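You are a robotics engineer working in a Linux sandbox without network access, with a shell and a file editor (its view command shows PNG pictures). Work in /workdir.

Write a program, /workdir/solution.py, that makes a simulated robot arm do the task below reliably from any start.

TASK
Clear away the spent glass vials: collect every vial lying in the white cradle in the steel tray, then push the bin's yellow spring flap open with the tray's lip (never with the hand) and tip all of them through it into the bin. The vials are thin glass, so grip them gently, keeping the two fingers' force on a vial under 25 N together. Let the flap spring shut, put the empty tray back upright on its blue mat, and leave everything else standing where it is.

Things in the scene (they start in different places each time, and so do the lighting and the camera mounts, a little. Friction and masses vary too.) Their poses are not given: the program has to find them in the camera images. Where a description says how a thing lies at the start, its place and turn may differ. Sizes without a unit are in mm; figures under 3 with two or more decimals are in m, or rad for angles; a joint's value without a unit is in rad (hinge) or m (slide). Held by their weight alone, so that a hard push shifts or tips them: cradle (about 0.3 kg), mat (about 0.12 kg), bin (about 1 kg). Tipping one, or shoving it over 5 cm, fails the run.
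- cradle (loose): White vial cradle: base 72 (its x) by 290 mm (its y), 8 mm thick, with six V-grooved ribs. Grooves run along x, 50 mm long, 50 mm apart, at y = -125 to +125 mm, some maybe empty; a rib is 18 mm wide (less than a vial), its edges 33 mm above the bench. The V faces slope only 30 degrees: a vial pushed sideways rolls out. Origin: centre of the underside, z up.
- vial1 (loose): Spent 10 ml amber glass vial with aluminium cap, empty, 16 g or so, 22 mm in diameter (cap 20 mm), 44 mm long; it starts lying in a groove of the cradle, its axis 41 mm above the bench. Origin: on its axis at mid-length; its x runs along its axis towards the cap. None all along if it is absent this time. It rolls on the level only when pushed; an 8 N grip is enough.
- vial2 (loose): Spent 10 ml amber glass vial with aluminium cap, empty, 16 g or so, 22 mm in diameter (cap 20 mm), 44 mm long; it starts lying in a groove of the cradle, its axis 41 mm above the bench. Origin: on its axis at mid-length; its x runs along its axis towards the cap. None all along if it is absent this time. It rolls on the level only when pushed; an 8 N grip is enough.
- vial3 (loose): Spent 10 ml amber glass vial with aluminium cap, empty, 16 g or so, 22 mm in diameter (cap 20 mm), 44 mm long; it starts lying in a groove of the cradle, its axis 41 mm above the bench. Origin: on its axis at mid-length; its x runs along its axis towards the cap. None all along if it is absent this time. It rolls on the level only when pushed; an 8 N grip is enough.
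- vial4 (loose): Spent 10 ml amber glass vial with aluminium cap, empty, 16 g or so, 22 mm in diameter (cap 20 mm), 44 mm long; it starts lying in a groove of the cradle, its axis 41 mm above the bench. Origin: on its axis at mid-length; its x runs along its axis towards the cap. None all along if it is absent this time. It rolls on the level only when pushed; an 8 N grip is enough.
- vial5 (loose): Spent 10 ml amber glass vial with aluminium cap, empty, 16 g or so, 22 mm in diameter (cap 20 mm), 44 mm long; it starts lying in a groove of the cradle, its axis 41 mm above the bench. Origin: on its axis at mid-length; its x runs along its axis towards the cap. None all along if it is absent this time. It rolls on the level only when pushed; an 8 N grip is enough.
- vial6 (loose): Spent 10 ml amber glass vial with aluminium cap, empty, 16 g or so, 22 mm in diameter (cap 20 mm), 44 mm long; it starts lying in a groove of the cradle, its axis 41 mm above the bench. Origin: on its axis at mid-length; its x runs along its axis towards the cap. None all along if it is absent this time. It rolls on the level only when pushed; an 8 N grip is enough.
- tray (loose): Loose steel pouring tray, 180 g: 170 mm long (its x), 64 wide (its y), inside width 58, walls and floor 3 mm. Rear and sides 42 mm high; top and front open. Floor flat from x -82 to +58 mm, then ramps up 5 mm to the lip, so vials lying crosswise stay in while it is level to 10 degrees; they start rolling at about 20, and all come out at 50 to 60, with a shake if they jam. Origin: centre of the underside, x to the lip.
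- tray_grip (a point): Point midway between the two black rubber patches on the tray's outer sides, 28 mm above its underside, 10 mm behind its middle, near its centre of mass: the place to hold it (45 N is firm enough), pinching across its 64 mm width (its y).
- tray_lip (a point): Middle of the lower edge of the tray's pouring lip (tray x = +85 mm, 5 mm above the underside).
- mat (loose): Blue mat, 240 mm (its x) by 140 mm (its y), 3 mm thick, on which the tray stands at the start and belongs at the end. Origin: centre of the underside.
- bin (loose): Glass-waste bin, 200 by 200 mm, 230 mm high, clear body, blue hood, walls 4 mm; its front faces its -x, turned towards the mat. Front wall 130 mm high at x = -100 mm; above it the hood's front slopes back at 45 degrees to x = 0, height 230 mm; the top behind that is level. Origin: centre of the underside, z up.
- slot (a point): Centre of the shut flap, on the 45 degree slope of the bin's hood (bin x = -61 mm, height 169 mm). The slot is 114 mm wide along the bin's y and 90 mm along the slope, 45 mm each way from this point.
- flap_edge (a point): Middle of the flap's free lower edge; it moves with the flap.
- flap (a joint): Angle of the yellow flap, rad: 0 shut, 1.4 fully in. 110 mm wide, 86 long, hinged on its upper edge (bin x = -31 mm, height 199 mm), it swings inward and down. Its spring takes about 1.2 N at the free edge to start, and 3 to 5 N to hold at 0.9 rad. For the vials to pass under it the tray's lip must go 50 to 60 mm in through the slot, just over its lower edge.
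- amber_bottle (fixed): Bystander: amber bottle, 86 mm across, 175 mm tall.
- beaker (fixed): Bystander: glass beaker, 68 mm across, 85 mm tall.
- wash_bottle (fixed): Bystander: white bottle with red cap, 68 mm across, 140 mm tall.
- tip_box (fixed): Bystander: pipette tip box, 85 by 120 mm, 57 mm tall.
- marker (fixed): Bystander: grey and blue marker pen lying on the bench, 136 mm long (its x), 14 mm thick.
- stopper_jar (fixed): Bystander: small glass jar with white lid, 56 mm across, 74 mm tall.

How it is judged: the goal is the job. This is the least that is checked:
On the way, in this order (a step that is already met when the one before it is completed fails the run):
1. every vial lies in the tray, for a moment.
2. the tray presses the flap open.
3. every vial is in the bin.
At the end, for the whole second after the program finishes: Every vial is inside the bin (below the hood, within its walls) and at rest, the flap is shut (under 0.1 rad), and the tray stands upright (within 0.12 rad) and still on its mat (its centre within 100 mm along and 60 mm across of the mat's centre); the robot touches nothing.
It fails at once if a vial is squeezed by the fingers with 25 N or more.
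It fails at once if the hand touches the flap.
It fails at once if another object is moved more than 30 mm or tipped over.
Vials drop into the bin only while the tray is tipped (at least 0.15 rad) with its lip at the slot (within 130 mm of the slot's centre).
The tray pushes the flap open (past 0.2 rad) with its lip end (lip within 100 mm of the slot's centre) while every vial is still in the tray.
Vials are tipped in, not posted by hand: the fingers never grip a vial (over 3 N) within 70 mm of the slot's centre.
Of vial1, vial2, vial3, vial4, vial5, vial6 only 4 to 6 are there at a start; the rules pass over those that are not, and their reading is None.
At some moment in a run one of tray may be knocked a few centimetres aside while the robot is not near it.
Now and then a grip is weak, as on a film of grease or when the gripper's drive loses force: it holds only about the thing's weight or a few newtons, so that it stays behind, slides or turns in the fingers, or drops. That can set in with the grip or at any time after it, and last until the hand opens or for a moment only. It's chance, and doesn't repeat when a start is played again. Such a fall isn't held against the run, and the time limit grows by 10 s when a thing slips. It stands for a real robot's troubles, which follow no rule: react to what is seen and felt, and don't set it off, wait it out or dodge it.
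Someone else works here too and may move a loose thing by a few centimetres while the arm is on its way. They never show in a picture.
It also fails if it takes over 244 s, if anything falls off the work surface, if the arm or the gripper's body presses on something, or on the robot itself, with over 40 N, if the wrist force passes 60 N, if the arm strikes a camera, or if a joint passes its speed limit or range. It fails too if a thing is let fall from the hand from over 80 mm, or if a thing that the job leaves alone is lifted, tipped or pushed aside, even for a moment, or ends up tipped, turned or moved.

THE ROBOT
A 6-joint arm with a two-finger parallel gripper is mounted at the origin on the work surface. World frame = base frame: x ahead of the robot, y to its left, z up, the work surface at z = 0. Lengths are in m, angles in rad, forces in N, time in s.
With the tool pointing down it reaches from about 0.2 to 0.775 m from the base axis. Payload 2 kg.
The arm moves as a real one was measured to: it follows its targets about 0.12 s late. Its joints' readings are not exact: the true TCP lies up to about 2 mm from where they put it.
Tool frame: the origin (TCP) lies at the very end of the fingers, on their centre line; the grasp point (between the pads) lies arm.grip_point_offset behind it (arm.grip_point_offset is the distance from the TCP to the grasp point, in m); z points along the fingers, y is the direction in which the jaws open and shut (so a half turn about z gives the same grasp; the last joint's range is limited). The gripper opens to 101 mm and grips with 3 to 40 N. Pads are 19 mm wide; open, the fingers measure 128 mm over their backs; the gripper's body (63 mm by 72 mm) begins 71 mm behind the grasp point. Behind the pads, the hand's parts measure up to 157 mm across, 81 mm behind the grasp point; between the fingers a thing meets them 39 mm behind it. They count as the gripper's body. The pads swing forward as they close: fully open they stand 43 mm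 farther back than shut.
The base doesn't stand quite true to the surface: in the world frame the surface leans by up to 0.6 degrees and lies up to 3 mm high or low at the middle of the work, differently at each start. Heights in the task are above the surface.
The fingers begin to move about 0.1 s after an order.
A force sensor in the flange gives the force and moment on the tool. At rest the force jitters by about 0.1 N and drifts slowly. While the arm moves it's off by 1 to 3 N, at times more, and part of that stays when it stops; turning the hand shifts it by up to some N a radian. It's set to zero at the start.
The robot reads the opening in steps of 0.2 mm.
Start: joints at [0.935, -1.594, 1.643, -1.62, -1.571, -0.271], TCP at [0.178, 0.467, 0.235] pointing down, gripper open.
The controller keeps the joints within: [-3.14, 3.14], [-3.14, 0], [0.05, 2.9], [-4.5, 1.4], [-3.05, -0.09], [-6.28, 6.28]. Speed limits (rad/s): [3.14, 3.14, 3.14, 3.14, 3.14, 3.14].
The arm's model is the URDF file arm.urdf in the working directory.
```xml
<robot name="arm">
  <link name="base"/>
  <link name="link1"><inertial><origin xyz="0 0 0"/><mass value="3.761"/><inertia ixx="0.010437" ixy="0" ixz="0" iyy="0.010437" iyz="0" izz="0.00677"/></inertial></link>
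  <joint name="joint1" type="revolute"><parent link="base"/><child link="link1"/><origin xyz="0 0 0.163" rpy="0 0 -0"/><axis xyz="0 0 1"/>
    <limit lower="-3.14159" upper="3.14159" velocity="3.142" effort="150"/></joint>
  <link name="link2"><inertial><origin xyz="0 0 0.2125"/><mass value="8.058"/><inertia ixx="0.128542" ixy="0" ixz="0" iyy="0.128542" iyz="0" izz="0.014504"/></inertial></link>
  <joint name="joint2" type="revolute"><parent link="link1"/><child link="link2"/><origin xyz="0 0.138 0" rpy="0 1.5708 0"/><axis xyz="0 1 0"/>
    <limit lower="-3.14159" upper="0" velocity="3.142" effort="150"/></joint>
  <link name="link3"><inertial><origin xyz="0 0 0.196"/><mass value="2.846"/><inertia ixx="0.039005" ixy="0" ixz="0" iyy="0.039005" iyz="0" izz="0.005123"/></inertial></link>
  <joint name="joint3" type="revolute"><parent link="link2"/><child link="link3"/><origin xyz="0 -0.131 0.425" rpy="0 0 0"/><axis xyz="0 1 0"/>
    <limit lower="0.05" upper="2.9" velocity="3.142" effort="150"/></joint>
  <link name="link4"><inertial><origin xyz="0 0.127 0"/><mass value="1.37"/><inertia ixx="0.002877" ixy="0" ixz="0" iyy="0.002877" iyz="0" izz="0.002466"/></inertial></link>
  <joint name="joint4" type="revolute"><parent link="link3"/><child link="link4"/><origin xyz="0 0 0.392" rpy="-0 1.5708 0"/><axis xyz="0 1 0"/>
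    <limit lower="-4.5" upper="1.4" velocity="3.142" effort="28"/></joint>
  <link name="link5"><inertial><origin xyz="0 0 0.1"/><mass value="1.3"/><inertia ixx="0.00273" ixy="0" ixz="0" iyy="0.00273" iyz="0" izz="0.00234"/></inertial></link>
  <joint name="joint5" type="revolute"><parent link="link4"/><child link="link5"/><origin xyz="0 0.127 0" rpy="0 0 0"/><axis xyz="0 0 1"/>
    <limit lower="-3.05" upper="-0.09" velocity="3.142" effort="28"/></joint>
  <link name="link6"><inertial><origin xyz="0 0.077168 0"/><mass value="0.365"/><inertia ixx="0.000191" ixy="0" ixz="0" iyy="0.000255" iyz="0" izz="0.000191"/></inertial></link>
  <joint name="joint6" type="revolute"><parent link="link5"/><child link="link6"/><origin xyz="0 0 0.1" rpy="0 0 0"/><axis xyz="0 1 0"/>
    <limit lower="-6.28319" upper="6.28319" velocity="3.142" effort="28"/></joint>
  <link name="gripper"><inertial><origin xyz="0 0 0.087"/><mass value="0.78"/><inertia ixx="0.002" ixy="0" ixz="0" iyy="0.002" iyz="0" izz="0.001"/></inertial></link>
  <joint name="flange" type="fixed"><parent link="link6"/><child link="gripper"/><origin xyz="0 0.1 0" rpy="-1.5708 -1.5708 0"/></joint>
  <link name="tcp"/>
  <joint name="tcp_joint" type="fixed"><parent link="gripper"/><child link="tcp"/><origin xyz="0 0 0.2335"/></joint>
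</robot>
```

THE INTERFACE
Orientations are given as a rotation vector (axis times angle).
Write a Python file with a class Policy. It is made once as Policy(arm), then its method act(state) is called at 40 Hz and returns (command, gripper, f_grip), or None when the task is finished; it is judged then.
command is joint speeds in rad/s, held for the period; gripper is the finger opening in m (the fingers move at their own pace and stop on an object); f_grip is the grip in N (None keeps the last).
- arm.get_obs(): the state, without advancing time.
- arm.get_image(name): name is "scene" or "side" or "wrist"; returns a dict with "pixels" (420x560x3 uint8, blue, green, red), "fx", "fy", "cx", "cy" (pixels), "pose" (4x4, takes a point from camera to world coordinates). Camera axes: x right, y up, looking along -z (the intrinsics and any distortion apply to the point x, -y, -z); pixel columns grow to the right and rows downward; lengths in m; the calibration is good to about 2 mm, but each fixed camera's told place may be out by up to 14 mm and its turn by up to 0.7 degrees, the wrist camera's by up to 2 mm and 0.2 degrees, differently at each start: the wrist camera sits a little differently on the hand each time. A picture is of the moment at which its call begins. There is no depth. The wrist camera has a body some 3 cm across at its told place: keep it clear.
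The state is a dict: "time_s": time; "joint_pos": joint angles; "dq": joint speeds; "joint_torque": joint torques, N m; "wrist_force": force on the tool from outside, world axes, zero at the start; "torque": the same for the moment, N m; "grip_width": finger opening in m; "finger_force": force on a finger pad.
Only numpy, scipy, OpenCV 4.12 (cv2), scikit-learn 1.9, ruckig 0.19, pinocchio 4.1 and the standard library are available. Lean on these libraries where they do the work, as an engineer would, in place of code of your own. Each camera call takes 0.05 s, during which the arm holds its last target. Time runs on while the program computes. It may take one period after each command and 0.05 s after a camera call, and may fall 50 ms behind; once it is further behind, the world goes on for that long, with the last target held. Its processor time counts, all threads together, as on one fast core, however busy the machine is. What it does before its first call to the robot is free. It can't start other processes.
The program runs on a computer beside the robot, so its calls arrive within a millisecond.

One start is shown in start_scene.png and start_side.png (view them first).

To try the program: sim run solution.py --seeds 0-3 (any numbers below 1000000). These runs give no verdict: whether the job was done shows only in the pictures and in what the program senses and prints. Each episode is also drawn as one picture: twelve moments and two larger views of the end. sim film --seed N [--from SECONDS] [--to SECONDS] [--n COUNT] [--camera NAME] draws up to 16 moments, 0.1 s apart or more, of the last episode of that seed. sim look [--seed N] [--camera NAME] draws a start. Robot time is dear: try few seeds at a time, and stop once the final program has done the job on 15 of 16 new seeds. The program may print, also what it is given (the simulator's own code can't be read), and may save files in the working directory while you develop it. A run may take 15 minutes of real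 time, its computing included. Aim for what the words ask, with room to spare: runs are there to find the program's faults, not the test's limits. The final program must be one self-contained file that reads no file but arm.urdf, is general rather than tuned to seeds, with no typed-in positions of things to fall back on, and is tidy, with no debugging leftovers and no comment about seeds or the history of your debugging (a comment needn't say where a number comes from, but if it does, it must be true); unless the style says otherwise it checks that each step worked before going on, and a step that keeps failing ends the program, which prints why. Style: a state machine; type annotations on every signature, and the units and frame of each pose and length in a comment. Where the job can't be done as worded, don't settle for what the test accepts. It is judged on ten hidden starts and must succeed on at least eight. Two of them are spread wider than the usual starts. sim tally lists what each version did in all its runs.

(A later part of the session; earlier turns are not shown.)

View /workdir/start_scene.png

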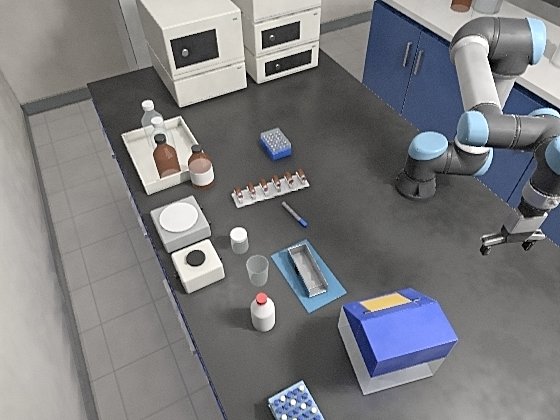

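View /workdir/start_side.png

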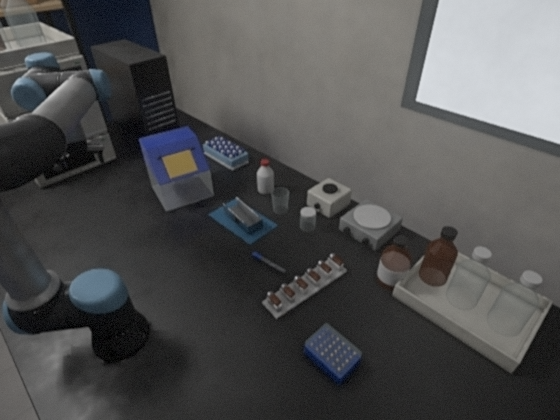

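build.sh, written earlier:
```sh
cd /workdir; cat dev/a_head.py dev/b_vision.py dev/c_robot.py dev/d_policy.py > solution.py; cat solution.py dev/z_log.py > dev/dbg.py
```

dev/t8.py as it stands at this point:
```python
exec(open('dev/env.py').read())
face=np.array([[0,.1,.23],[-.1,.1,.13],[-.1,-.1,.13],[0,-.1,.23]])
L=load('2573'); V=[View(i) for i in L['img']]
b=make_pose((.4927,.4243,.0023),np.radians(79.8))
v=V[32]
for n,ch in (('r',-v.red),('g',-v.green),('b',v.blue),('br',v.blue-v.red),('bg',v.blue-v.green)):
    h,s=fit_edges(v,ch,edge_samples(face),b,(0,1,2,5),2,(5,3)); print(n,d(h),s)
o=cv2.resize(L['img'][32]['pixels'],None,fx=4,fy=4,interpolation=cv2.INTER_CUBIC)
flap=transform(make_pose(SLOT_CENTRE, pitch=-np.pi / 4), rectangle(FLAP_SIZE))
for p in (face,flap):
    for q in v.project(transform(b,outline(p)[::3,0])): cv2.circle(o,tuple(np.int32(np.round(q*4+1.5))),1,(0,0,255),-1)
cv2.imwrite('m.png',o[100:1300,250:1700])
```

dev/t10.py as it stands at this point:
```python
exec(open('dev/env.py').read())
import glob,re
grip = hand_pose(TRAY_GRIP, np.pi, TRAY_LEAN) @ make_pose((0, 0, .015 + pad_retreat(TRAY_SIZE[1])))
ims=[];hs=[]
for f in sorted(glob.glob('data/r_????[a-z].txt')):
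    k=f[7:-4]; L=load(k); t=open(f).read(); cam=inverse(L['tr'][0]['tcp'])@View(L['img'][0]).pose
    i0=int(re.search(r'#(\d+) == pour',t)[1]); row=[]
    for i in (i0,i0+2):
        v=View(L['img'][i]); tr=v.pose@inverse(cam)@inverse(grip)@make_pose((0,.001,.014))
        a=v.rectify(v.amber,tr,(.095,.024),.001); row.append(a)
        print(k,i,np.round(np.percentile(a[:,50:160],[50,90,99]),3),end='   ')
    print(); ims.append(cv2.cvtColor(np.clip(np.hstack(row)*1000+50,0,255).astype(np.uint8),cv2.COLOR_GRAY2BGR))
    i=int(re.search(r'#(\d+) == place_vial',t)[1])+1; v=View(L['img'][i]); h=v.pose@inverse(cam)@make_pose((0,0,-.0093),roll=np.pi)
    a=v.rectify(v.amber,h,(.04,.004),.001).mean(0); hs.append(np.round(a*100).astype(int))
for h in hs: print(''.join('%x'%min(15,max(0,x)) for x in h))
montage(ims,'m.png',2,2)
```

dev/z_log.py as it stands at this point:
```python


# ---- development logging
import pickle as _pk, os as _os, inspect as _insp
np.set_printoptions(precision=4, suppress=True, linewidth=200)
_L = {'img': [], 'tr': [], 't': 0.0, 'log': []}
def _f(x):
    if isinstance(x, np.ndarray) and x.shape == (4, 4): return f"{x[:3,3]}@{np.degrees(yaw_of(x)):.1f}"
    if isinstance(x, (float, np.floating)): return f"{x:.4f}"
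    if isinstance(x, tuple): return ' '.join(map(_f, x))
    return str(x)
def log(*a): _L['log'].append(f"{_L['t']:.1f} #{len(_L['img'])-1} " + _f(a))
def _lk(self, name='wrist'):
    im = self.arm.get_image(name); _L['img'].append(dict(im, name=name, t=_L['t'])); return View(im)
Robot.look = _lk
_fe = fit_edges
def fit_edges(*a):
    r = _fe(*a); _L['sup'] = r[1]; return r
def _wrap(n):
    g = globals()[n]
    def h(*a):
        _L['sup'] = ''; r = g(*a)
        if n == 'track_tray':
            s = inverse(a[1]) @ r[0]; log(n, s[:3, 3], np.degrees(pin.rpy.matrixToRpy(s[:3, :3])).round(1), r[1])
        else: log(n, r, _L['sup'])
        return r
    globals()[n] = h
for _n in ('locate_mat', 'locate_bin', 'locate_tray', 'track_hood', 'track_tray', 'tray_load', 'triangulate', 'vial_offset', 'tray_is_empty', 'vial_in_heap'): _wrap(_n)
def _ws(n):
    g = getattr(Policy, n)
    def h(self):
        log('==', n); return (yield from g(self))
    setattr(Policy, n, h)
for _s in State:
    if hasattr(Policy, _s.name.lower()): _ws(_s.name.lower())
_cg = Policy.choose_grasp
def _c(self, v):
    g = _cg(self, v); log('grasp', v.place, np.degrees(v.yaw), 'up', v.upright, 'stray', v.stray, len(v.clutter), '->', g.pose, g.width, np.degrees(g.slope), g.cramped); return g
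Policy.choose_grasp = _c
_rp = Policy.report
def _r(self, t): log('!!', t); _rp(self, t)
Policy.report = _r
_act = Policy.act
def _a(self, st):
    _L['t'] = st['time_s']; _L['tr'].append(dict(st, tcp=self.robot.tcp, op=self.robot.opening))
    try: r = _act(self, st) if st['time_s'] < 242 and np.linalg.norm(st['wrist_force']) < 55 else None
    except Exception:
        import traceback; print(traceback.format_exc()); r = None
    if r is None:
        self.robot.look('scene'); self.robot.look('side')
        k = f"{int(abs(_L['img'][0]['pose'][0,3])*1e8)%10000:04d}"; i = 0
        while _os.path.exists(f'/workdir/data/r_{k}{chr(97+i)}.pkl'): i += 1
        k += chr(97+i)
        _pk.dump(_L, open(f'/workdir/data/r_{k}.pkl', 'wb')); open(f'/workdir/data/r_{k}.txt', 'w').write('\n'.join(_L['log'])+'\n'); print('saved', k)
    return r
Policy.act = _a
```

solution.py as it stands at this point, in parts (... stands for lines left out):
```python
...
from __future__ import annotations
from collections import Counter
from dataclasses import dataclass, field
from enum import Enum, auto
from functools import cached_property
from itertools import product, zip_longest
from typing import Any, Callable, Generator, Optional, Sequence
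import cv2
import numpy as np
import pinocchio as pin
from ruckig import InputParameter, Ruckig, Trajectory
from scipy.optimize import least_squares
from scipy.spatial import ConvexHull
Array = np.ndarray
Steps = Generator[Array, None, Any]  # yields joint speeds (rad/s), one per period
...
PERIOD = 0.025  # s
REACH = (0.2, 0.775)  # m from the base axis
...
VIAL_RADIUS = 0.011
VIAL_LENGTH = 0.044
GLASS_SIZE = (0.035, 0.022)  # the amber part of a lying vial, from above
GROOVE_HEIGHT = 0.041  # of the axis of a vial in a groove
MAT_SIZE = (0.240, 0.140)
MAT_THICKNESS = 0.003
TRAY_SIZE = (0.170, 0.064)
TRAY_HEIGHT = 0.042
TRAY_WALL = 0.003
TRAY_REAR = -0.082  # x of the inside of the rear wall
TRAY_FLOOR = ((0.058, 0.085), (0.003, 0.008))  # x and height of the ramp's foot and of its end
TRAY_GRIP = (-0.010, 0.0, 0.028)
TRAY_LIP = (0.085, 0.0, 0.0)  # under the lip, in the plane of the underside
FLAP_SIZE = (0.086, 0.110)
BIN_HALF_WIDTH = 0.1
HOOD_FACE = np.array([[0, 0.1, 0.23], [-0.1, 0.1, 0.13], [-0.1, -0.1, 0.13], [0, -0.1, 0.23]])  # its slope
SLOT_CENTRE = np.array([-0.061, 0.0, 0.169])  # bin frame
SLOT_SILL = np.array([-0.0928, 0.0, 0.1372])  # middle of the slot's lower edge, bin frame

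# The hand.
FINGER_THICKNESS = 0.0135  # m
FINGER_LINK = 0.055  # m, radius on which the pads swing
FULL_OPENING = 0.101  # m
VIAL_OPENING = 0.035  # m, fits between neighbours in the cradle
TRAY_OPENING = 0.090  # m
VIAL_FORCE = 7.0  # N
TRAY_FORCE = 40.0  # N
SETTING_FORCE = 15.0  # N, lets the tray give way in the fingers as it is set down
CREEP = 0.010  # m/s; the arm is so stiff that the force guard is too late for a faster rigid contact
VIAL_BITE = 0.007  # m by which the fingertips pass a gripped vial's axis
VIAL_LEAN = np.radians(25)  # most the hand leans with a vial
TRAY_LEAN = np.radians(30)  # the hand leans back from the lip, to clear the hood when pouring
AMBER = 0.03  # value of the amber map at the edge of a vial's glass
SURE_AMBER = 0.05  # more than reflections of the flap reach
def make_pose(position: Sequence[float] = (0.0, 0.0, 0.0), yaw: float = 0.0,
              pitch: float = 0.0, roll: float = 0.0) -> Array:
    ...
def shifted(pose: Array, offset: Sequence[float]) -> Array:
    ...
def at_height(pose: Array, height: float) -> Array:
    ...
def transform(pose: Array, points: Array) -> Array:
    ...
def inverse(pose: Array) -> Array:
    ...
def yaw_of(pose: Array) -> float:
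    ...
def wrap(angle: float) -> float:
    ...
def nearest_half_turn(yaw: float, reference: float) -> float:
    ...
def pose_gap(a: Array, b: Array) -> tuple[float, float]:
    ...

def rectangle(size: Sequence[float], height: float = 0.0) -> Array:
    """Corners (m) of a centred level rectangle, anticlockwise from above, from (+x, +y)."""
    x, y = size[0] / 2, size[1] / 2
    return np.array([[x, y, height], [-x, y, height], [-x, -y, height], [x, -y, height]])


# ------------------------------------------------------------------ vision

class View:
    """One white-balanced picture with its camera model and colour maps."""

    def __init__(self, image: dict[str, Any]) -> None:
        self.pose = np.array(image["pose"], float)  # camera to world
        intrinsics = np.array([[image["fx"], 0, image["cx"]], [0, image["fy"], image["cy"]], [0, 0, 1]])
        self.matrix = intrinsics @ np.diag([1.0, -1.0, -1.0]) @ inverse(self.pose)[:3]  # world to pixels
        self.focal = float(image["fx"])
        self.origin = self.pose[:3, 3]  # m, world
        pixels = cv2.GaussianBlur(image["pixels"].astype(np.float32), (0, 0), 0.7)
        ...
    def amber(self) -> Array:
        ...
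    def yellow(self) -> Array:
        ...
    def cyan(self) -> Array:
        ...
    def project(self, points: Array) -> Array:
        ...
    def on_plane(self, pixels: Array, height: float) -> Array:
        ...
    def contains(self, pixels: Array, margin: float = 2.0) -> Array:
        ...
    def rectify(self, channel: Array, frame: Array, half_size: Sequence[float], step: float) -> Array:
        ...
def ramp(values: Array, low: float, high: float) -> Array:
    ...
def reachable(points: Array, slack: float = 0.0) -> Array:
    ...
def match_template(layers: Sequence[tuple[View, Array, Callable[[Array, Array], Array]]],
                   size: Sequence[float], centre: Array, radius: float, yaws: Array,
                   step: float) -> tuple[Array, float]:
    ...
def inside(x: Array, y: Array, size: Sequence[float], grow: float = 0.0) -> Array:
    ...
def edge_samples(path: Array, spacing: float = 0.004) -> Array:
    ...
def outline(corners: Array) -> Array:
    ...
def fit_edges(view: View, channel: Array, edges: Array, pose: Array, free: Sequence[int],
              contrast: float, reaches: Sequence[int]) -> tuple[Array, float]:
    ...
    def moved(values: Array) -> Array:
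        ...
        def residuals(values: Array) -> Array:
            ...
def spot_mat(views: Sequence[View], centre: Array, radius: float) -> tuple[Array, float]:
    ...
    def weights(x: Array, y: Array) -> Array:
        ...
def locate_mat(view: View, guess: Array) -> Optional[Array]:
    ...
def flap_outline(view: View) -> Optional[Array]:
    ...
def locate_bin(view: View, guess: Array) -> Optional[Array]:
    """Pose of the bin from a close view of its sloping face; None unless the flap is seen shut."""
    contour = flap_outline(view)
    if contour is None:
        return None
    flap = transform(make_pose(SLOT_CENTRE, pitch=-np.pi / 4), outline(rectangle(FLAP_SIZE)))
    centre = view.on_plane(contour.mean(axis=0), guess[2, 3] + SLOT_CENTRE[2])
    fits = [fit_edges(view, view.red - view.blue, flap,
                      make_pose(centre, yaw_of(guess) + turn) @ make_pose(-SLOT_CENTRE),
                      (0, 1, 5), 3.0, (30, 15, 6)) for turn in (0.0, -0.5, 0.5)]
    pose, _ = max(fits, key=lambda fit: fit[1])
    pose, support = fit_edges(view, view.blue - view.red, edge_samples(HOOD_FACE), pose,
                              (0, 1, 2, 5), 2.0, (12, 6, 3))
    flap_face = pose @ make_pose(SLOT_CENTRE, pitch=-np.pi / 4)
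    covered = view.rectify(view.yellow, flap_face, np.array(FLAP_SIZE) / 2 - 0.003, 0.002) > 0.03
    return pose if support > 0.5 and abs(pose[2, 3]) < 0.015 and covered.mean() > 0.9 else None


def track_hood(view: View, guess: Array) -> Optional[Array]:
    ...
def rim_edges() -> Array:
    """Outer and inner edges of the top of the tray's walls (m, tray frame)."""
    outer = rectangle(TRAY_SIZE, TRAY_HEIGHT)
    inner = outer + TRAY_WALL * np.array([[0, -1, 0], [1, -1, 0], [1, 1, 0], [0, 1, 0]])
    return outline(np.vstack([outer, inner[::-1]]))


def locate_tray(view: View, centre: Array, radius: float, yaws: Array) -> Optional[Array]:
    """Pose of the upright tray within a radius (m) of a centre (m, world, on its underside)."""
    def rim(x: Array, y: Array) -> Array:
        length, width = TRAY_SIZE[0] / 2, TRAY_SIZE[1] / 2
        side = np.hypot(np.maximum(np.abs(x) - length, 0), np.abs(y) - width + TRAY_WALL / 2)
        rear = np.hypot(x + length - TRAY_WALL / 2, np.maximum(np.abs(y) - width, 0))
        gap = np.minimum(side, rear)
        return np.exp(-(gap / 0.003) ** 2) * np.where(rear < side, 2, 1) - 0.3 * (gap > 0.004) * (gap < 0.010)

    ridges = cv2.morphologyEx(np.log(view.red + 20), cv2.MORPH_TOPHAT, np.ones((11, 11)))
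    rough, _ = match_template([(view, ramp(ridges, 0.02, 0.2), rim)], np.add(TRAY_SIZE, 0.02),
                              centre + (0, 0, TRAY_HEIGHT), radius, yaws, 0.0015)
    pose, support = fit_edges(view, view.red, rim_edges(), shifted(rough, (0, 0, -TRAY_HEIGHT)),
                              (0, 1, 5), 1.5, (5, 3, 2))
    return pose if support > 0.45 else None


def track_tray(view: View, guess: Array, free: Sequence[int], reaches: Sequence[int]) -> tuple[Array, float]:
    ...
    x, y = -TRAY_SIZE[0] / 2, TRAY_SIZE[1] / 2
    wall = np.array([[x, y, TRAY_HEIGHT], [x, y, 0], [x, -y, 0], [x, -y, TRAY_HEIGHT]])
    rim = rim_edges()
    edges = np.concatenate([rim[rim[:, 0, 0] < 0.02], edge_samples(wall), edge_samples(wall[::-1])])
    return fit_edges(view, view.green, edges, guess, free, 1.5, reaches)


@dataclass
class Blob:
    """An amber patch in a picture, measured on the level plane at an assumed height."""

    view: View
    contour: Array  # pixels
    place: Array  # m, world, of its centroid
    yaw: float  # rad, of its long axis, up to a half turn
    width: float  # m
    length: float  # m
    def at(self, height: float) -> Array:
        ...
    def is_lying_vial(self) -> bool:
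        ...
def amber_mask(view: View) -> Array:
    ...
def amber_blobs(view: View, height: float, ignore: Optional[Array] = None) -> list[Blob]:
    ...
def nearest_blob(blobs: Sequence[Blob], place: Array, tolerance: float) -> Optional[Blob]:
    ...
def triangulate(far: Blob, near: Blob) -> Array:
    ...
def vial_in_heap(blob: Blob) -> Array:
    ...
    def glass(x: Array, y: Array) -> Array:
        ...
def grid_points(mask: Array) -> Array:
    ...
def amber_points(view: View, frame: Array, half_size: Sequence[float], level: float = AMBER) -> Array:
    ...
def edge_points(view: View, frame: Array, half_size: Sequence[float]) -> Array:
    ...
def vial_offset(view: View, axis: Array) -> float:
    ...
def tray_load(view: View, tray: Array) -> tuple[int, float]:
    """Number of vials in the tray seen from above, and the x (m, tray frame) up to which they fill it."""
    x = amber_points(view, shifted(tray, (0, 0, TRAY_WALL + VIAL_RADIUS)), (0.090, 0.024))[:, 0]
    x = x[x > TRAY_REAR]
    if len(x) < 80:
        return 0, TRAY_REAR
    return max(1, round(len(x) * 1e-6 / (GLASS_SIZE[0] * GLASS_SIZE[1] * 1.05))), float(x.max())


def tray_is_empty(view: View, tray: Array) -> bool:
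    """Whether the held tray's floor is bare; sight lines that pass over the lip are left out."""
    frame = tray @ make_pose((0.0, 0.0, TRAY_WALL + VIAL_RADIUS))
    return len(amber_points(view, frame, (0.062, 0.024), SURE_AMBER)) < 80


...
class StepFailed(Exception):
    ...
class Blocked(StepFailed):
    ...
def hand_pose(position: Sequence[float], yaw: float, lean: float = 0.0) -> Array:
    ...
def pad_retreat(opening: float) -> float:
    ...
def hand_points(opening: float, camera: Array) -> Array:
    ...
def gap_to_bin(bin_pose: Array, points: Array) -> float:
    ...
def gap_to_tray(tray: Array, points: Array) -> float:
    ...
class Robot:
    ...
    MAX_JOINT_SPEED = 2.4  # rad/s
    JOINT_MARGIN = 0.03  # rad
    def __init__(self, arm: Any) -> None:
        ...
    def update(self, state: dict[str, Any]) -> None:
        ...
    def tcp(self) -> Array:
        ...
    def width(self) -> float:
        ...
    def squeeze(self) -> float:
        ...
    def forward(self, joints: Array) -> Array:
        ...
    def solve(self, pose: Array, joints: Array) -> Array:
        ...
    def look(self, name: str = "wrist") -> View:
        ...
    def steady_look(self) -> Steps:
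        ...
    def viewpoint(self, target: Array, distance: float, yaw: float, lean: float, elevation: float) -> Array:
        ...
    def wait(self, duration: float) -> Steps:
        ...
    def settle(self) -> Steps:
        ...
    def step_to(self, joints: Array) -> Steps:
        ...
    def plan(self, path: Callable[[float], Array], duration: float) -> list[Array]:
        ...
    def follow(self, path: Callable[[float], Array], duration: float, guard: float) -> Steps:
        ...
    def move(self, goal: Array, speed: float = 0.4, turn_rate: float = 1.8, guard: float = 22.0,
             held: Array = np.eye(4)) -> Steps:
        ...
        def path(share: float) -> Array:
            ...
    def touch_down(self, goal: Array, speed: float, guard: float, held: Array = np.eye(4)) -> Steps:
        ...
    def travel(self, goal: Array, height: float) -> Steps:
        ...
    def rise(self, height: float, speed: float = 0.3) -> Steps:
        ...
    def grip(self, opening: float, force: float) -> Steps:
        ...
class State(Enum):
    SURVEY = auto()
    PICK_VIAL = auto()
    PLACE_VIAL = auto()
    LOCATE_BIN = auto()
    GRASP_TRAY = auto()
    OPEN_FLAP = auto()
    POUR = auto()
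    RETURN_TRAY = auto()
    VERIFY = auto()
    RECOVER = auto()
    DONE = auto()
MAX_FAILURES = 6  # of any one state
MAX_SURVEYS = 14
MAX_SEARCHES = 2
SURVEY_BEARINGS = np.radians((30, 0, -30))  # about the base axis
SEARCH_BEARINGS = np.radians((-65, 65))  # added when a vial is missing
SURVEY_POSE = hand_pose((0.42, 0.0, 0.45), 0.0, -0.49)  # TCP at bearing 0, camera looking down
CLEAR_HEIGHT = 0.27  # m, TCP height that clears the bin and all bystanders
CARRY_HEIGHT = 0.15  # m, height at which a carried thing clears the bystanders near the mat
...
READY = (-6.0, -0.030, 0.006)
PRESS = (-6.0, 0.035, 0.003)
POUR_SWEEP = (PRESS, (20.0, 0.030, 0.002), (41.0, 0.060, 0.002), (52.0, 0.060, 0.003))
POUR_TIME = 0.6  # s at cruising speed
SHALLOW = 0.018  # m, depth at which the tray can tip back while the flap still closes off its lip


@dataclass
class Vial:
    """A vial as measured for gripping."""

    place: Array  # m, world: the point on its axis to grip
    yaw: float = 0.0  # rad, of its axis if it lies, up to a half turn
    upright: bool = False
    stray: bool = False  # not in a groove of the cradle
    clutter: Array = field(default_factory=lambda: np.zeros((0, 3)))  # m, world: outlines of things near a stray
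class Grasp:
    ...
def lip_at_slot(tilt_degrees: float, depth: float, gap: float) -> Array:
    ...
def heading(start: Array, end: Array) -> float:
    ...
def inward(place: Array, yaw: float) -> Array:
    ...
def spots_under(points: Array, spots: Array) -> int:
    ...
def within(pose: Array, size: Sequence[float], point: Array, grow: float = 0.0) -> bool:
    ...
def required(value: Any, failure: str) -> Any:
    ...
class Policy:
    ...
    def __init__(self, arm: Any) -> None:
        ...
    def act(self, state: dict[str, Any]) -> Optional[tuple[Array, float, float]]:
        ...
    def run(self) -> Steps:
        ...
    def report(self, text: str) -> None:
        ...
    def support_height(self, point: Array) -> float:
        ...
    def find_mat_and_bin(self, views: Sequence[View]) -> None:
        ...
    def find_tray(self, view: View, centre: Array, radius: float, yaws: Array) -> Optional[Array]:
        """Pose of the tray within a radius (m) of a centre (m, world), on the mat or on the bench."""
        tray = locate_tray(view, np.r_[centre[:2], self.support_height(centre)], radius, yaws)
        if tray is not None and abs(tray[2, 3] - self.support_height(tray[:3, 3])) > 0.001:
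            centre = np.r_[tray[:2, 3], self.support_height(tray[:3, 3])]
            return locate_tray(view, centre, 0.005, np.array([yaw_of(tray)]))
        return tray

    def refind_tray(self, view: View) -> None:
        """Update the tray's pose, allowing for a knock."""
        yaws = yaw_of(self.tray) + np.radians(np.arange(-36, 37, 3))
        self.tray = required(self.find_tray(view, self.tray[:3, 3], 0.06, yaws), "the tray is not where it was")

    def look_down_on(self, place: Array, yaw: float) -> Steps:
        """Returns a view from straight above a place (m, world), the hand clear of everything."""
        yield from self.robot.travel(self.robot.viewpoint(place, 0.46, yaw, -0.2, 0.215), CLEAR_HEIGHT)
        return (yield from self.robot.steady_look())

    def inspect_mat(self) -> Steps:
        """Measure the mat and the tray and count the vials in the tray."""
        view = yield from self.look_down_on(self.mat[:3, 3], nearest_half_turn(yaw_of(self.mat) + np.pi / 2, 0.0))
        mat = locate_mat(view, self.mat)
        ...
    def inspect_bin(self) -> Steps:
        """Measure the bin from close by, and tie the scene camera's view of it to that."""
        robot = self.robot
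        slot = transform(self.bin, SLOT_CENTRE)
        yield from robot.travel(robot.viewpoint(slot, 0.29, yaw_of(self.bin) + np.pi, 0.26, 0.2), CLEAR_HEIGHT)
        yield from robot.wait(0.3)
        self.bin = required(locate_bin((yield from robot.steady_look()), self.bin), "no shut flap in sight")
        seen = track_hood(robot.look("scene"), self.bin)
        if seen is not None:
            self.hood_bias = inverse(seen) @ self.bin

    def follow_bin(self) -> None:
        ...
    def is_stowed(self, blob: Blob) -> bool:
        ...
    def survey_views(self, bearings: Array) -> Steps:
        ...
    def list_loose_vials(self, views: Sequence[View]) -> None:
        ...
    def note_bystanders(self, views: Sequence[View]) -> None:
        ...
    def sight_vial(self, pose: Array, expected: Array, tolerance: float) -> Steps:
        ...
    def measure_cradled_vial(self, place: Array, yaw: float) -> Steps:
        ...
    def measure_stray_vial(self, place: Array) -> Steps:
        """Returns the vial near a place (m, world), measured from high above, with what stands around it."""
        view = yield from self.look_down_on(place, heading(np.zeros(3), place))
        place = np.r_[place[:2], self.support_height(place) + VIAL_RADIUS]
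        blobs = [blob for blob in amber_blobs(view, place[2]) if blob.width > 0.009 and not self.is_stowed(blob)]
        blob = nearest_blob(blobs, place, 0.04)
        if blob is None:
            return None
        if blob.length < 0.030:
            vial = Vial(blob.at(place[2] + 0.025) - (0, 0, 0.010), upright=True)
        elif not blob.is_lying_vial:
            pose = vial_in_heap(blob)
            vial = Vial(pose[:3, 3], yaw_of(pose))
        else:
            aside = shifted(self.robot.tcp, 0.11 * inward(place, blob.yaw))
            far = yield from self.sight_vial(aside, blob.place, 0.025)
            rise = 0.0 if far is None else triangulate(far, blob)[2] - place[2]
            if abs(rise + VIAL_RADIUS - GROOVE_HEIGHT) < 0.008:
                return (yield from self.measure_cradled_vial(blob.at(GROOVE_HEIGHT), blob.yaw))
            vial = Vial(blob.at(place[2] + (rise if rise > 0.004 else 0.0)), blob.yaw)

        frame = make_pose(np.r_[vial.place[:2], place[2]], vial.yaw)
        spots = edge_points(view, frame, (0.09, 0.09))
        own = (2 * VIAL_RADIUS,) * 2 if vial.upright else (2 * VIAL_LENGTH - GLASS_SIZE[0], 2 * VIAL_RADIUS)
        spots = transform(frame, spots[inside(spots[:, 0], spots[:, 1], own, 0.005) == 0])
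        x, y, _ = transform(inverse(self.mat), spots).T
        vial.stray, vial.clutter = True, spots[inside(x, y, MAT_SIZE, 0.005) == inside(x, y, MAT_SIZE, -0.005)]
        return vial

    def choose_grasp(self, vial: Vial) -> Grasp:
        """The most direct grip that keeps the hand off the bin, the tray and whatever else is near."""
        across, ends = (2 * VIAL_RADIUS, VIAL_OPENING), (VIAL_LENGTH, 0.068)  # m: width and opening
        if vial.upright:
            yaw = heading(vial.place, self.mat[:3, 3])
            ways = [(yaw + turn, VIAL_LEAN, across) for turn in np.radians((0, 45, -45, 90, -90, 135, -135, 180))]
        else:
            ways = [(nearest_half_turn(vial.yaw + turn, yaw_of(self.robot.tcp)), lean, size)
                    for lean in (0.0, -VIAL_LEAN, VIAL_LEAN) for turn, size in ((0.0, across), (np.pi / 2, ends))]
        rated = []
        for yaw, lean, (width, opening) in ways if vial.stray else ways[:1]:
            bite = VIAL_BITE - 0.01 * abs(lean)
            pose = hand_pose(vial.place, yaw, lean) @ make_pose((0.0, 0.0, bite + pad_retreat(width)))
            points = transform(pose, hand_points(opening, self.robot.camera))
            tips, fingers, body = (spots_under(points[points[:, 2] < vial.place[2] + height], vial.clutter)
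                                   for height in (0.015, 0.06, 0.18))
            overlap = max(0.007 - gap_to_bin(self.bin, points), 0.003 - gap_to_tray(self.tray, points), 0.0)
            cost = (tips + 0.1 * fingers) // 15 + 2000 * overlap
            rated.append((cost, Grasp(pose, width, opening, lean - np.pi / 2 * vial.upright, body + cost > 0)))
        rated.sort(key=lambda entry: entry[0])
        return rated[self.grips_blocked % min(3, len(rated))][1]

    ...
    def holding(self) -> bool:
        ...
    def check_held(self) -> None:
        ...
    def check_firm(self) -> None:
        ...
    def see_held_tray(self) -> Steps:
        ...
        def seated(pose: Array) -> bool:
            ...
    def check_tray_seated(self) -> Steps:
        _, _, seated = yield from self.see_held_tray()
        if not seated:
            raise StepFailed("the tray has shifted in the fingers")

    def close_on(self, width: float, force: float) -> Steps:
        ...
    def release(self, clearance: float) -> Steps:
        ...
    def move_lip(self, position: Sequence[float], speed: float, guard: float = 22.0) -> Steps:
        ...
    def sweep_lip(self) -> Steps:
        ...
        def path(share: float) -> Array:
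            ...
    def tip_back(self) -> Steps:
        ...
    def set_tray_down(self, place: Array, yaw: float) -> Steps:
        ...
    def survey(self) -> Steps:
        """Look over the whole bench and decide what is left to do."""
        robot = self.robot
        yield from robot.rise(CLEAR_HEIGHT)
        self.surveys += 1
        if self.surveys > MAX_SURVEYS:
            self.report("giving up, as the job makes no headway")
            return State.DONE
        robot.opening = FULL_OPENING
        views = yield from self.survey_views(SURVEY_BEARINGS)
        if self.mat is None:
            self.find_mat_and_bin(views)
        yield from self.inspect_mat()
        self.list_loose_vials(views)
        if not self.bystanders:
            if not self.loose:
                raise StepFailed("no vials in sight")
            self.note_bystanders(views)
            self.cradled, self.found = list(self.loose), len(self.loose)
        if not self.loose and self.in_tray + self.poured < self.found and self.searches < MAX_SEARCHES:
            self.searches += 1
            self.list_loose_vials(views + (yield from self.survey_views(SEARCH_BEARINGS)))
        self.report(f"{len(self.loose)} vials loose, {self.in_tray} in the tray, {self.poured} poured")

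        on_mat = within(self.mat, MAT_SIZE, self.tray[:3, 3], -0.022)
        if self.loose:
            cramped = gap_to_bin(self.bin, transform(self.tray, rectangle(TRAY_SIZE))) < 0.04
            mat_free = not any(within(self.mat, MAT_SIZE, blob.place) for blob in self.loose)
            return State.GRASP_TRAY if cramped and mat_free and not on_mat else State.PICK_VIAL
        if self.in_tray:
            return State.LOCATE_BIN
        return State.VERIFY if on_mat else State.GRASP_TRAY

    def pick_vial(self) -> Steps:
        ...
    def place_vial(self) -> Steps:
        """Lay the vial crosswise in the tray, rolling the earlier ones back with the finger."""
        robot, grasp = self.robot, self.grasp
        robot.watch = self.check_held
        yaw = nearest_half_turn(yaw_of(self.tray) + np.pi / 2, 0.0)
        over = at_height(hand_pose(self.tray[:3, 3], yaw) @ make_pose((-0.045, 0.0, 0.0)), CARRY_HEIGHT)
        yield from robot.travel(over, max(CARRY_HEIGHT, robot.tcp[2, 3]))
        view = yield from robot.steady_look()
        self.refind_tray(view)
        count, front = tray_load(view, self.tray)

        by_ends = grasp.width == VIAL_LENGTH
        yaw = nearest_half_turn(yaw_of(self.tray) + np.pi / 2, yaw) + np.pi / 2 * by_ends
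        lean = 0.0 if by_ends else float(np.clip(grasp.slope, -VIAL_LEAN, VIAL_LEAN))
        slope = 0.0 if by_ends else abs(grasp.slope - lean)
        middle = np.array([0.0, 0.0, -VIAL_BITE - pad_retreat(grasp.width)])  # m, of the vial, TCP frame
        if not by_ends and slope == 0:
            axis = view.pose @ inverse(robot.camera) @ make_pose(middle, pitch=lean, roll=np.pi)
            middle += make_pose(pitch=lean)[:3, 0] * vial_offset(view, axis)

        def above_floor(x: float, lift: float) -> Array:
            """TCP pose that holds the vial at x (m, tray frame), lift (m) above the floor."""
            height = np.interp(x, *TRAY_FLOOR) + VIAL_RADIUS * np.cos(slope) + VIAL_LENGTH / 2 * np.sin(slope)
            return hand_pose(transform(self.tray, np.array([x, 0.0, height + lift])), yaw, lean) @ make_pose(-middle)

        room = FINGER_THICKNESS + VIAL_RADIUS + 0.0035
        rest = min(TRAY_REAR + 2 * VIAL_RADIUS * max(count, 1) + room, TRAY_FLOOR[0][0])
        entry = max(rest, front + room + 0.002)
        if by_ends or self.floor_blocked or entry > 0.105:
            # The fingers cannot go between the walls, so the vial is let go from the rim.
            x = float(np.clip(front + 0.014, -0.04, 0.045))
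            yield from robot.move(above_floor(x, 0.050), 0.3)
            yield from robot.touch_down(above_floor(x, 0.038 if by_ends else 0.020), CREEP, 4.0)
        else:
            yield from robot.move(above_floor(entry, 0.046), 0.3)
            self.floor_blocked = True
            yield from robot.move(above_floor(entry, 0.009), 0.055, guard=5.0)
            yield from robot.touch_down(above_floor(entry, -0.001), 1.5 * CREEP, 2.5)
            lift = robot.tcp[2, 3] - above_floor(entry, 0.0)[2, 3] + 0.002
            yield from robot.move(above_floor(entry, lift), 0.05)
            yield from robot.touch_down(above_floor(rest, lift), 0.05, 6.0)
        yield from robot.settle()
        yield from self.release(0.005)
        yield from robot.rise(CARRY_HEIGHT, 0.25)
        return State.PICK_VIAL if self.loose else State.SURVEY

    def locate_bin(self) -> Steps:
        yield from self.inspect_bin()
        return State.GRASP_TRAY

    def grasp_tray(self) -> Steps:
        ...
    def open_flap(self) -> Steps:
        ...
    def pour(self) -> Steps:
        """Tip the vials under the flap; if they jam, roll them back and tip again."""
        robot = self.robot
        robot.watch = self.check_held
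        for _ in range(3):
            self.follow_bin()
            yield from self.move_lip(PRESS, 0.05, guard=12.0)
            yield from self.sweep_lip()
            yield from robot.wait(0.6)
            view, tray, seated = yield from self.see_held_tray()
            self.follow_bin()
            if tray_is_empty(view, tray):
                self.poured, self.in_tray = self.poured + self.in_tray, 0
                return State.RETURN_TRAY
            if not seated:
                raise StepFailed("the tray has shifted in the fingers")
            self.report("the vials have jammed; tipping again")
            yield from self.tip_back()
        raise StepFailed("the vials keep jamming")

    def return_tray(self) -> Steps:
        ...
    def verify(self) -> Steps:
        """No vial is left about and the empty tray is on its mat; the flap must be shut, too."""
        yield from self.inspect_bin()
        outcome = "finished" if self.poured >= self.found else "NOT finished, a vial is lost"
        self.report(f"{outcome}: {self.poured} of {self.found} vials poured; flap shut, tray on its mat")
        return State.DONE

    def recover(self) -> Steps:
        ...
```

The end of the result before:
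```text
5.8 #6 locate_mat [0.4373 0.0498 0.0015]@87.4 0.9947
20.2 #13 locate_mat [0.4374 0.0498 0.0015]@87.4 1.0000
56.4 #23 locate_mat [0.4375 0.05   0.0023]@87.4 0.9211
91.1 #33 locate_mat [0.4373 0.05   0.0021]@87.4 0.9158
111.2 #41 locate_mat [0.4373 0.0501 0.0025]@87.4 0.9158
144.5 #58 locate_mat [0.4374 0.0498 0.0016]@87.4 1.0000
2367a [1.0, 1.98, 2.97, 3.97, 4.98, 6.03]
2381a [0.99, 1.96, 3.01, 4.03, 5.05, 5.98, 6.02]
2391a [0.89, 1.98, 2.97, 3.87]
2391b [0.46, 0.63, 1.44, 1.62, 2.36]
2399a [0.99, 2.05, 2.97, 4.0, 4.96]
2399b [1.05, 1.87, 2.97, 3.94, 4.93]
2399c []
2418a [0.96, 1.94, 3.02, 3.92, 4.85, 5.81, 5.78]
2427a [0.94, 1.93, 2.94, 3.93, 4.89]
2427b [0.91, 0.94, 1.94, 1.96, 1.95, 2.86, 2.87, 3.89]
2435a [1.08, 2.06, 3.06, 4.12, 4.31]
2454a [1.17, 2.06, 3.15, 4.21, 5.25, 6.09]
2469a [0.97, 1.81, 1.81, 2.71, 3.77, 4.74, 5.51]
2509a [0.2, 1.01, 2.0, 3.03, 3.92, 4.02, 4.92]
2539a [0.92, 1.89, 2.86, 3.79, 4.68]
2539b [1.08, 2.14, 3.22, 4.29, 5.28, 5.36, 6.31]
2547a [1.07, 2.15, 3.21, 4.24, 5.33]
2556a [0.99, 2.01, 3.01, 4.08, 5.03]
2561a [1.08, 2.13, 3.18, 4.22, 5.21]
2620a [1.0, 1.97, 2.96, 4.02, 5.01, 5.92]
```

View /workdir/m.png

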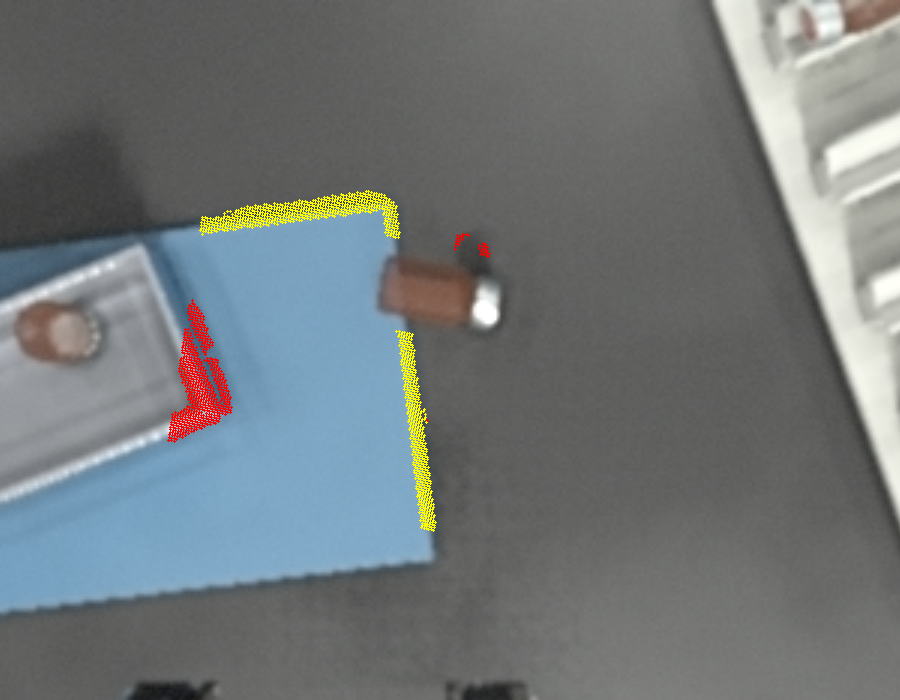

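```bash
cd /workdir && python3 - <<'E'
exec(open('dev/env.py').read())
import glob,re
def pp(l):
    m=re.search(r'\[(.*?)\]@(\S+)',l); return make_pose([float(x) for x in m[1].split()],np.radians(float(m[2])))
for f in sorted(glob.glob('data/r_????[a-z].txt')):
    lines=open(f).read().split('\n'); L=load(f[7:12]); o=[];o2=[]
    for a,b in zip(lines,lines[1:]):
        if 'locate_tray' in a and 'tray_load' in b and '@' in a:
            i=int(re.search(r'#(\d+)',a)[1]); t=pp(a); v=View(L['img'][i]); fr=shifted(t,(0,0,.014))
            sp=amber_points(v,fr,(.09,.024)); x=sp[:,0]; x=x[x>TRAY_REAR]
            if len(x)<80: continue
            c=np.unique(np.round(x*1000),return_counts=True)[1]
            o.append(round((c>=12).sum()/22,2))
            A=v.rectify(v.amber,fr,(.09,.024),.001)[:,8:]; lv=.35*np.median(A[A>AMBER]); o2.append(round((A>lv).sum()/770/1.05,2))
    print(f[7:12],np.array(o),np.array(o2))
E
```

```text
2367a [1.   2.   2.95 3.95 4.95 6.  ] [0.95 1.87 2.93 3.92 4.88 5.83]
2381a [1.05 2.   3.   4.   5.   6.   6.14] [0.99 1.97 2.98 3.98 4.94 5.82 5.89]
2391a [1.05 2.05 3.   4.05] [0.85 1.95 2.9  3.77]
2391b [0.95 1.09 2.05 2.09 2.95] [0.51 0.66 1.47 1.54 2.35]
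2399a [1.   2.   3.18 4.   5.  ] [0.96 2.04 2.82 3.92 4.83]
2399b [1.05 2.09 3.05 4.05 5.05] [0.99 1.77 2.88 3.78 4.75]
2399c [] []
2418a [1.   1.91 3.09 4.   4.95 5.95 6.  ] [0.94 1.92 2.98 3.9  4.82 5.69 5.8 ]
2427a [0.95 1.95 2.95 3.95 4.91] [0.94 1.96 2.95 3.94 4.91]
2427b [0.95 0.95 2.05 2.05 2.   2.95 2.91 3.95] [0.91 0.93 1.96 1.96 1.93 2.9  2.9  3.93]
2435a [1.05 2.14 3.05 4.09 4.32] [1.04 2.01 2.94 3.93 4.1 ]
2454a [1.05 2.   3.05 4.09 5.09 6.09] [1.16 2.07 3.1  4.17 5.19 5.98]
2469a [1.   2.05 2.05 2.95 3.95 5.   5.91] [0.97 1.82 1.8  2.7  3.72 4.69 5.5 ]
2509a [0.   1.   2.   2.95 3.95 3.95 4.95] [0.17 0.98 1.97 3.   3.89 3.97 4.86]
2539a [0.95 1.95 2.91 3.91 4.86] [0.98 1.93 2.95 3.89 4.81]
2539b [1.05 2.05 3.05 4.05 5.09 5.05 6.09] [1.07 2.16 3.2  4.22 5.2  5.25 6.2 ]
2547a [1.05 2.09 3.09 4.09 5.09] [1.04 2.12 3.14 4.15 5.25]
2556a [1.   2.   2.95 4.14 5.05] [0.99 2.02 3.01 4.02 4.91]
2561a [1.05 2.18 3.05 4.05 5.14] [1.07 2.09 3.15 4.17 5.09]
2620a [1.   1.95 2.95 4.   4.91 5.95] [1.   1.99 2.97 4.05 5.02 5.93]
```

```bash
cd /workdir && python3 - <<'E'
exec(open('dev/ed.py').read())
between(B,"    x = x[x > TRAY_REAR]\n","def tray_is_empty",'''    rows, counts = np.unique(x[x > TRAY_REAR], return_counts=True)
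    filled = rows[counts >= 12]  # m, the 1 mm slices of the tray's length that a vial crosses
    if len(filled) < 8:
        return 0, TRAY_REAR
    return max(1, round(len(filled) * 0.001 / (2 * VIAL_RADIUS))), float(rows.max())


''')
between(B,"def tray_is_empty","    frame = tray @",'''def shows_vial(view: View, frame: Array, half_size: Sequence[float]) -> bool:
    """Whether a vial shows in a patch (m) of a frame's xy plane."""
    return len(amber_points(view, frame, half_size, SURE_AMBER)) >= 80
''')
s=open(B).read(); s=s[:s.index("    frame = tray @ make_pose((0.0, 0.0, TRAY_WALL")]+"\n\n"; open(B,'w').write(s)
between(D,"            view, tray, seated = yield from self.see_held_tray()\n            self.follow_bin()","            if not seated:",'''            view, tray, seated = yield from self.see_held_tray()
            self.follow_bin()
            if not shows_vial(view, tray @ TRAY_BED, (0.062, 0.024)):
                # Over the lip the vials in the bin show, too, until the flap closes behind it.
                yield from self.move_lip((POUR_SWEEP[-1][0], 0.004, 0.004), 0.15, 30.0)
                view, tray, seated = yield from self.see_held_tray()
                if not shows_vial(view, tray @ TRAY_MOUTH, (0.016, 0.027)):
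                    self.poured, self.in_tray = self.poured + self.in_tray, 0
                    return State.RETURN_TRAY
''')
sub(D,"\n\n@dataclass\nclass Vial:",'''
# Planes in the tray frame on which a vial left behind shows: along the floor, and across the lip.
TRAY_BED = make_pose((0.0, 0.0, TRAY_WALL + VIAL_RADIUS))
TRAY_MOUTH = make_pose((0.080, 0.0, 0.030), pitch=np.pi / 2)


@dataclass
class Vial:''')
sub(D,'''        self.bin = required(locate_bin((yield from robot.steady_look()), self.bin), "no shut flap in sight")
        seen = track_hood(robot.look("scene"), self.bin)
        if seen is not None:
            self.hood_bias = inverse(seen) @ self.bin
''','''        view = yield from robot.steady_look()
        self.bin = required(locate_bin(view, self.bin), "no shut flap in sight")
        seen = track_hood(robot.look("scene"), self.bin)
        if seen is not None:
            self.hood_bias = inverse(seen) @ self.bin
        return view
''')
sub(D,'"""Measure the bin from close by, and tie the scene camera\'s view of it to that."""','"""Measure the bin from close by and tie the scene camera\'s view of it to that; returns the close view."""')
between(D,"        yield from self.inspect_bin()\n        outcome","        return State.DONE",'''        view = yield from self.inspect_bin()
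        if shows_vial(view, self.bin @ FLAP_FACE, np.array(FLAP_SIZE) / 2):
            self.report("NOT finished: a vial lies on the flap, where the hand may not take it")
        elif self.poured < self.found:
            self.report(f"NOT finished: only {self.poured} of {self.found} vials poured, the rest are lost")
        else:
            self.report(f"finished: all {self.found} vials poured, the flap is shut, the tray is on its mat")
''')
sub(B,"transform(make_pose(SLOT_CENTRE, pitch=-np.pi / 4), outline","transform(FLAP_FACE, outline")
sub(B,"    flap_face = pose @ make_pose(SLOT_CENTRE, pitch=-np.pi / 4)\n","")
sub(B,"view.yellow, flap_face,","view.yellow, pose @ FLAP_FACE,")
sub(B,"# ------------------------------------------------------------------ vision\n\n","# ------------------------------------------------------------------ vision\n\nFLAP_FACE = make_pose(SLOT_CENTRE, pitch=-np.pi / 4)  # plane of the shut flap, bin frame\n\n\n")
sub(D,'''    def look_down_on(self, place: Array, yaw: float) -> Steps:
        """Returns a view from straight above a place (m, world), the hand clear of everything."""
        yield from self.robot.travel(self.robot.viewpoint(place, 0.46, yaw, -0.2, 0.215), CLEAR_HEIGHT)
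''','''    def look_down_on(self, place: Array, yaw: float, lean: float = -0.2) -> Steps:
        """Returns a view from straight above a place (m, world), the hand clear of everything."""
        yield from self.robot.travel(self.robot.viewpoint(place, 0.46, yaw, lean, CAMERA_TILT + lean), CLEAR_HEIGHT)
''')
sub(D,"view = yield from self.look_down_on(place, heading(np.zeros(3), place))","view = yield from self.look_down_on(place, heading(np.zeros(3), place), -0.31)")
sub(A,"FULL_OPENING = 0.101  # m\n","FULL_OPENING = 0.101  # m\nCAMERA_TILT = 0.415  # rad, of the wrist camera's axis towards the fingers\n")
sub(D,"cost = (tips + 0.1 * fingers) // 15 + 2000 * overlap","cost = (tips + 0.2 * fingers) // 50 + 1000 * overlap")
sub(D,"body + cost > 0)))","body > 50 or cost > 0)))")
sub('dev/z_log.py',"'tray_is_empty'","'shows_vial'")
E
sh dev/build.sh; python3 - <<'E'
exec(open('dev/env.py').read())
import glob
L=load('2391b'); v=View(L['img'][61]); b=make_pose((0.5618,0.3171,0.0023),np.radians(73.6)); print(len(amber_points(v,b@FLAP_FACE,np.array(FLAP_SIZE)/2,SURE_AMBER)))
import re
def pp(l):
    m=re.search(r'\[(.*?)\]@(\S+)',l); return make_pose([float(x) for x in m[1].split()],np.radians(float(m[2])))
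o=[]
for f in sorted(glob.glob('data/r_????[a-z].txt')):
    L=load(f[7:12])
    for a in L['log']:
        if 'locate_bin [' in a: o.append(len(amber_points(View(L['img'][int(re.search(r'#(\d+)',a)[1])]),pp(a)@FLAP_FACE,np.array(FLAP_SIZE)/2,SURE_AMBER)))
print(o)
E
sed -n '/def pour/,/def return_tray/p' solution.py
```

```text
304
[0, 0, 0, 0, 0, 0, 304, 0, 0, 0, 0, 0, 0, 0, 0, 0, 0, 0, 0, 0, 0, 0, 0, 0, 0, 0, 0, 0]
    def pour(self) -> Steps:
        """Tip the vials under the flap; if they jam, roll them back and tip again."""
        robot = self.robot
        robot.watch = self.check_held
        for _ in range(3):
            self.follow_bin()
            yield from self.move_lip(PRESS, 0.05, guard=12.0)
            yield from self.sweep_lip()
            yield from robot.wait(0.6)
            view, tray, seated = yield from self.see_held_tray()
            self.follow_bin()
            if not shows_vial(view, tray @ TRAY_BED, (0.062, 0.024)):
                # Over the lip the vials in the bin show, too, until the flap closes behind it.
                yield from self.move_lip((POUR_SWEEP[-1][0], 0.004, 0.004), 0.15, 30.0)
                view, tray, seated = yield from self.see_held_tray()
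                if not shows_vial(view, tray @ TRAY_MOUTH, (0.016, 0.027)):
                    self.poured, self.in_tray = self.poured + self.in_tray, 0
                    return State.RETURN_TRAY
            if not seated:
                raise StepFailed("the tray has shifted in the fingers")
            self.report("the vials have jammed; tipping again")
            yield from self.tip_back()
        raise StepFailed("the vials keep jamming")

    def return_tray(self) -> Steps:
```

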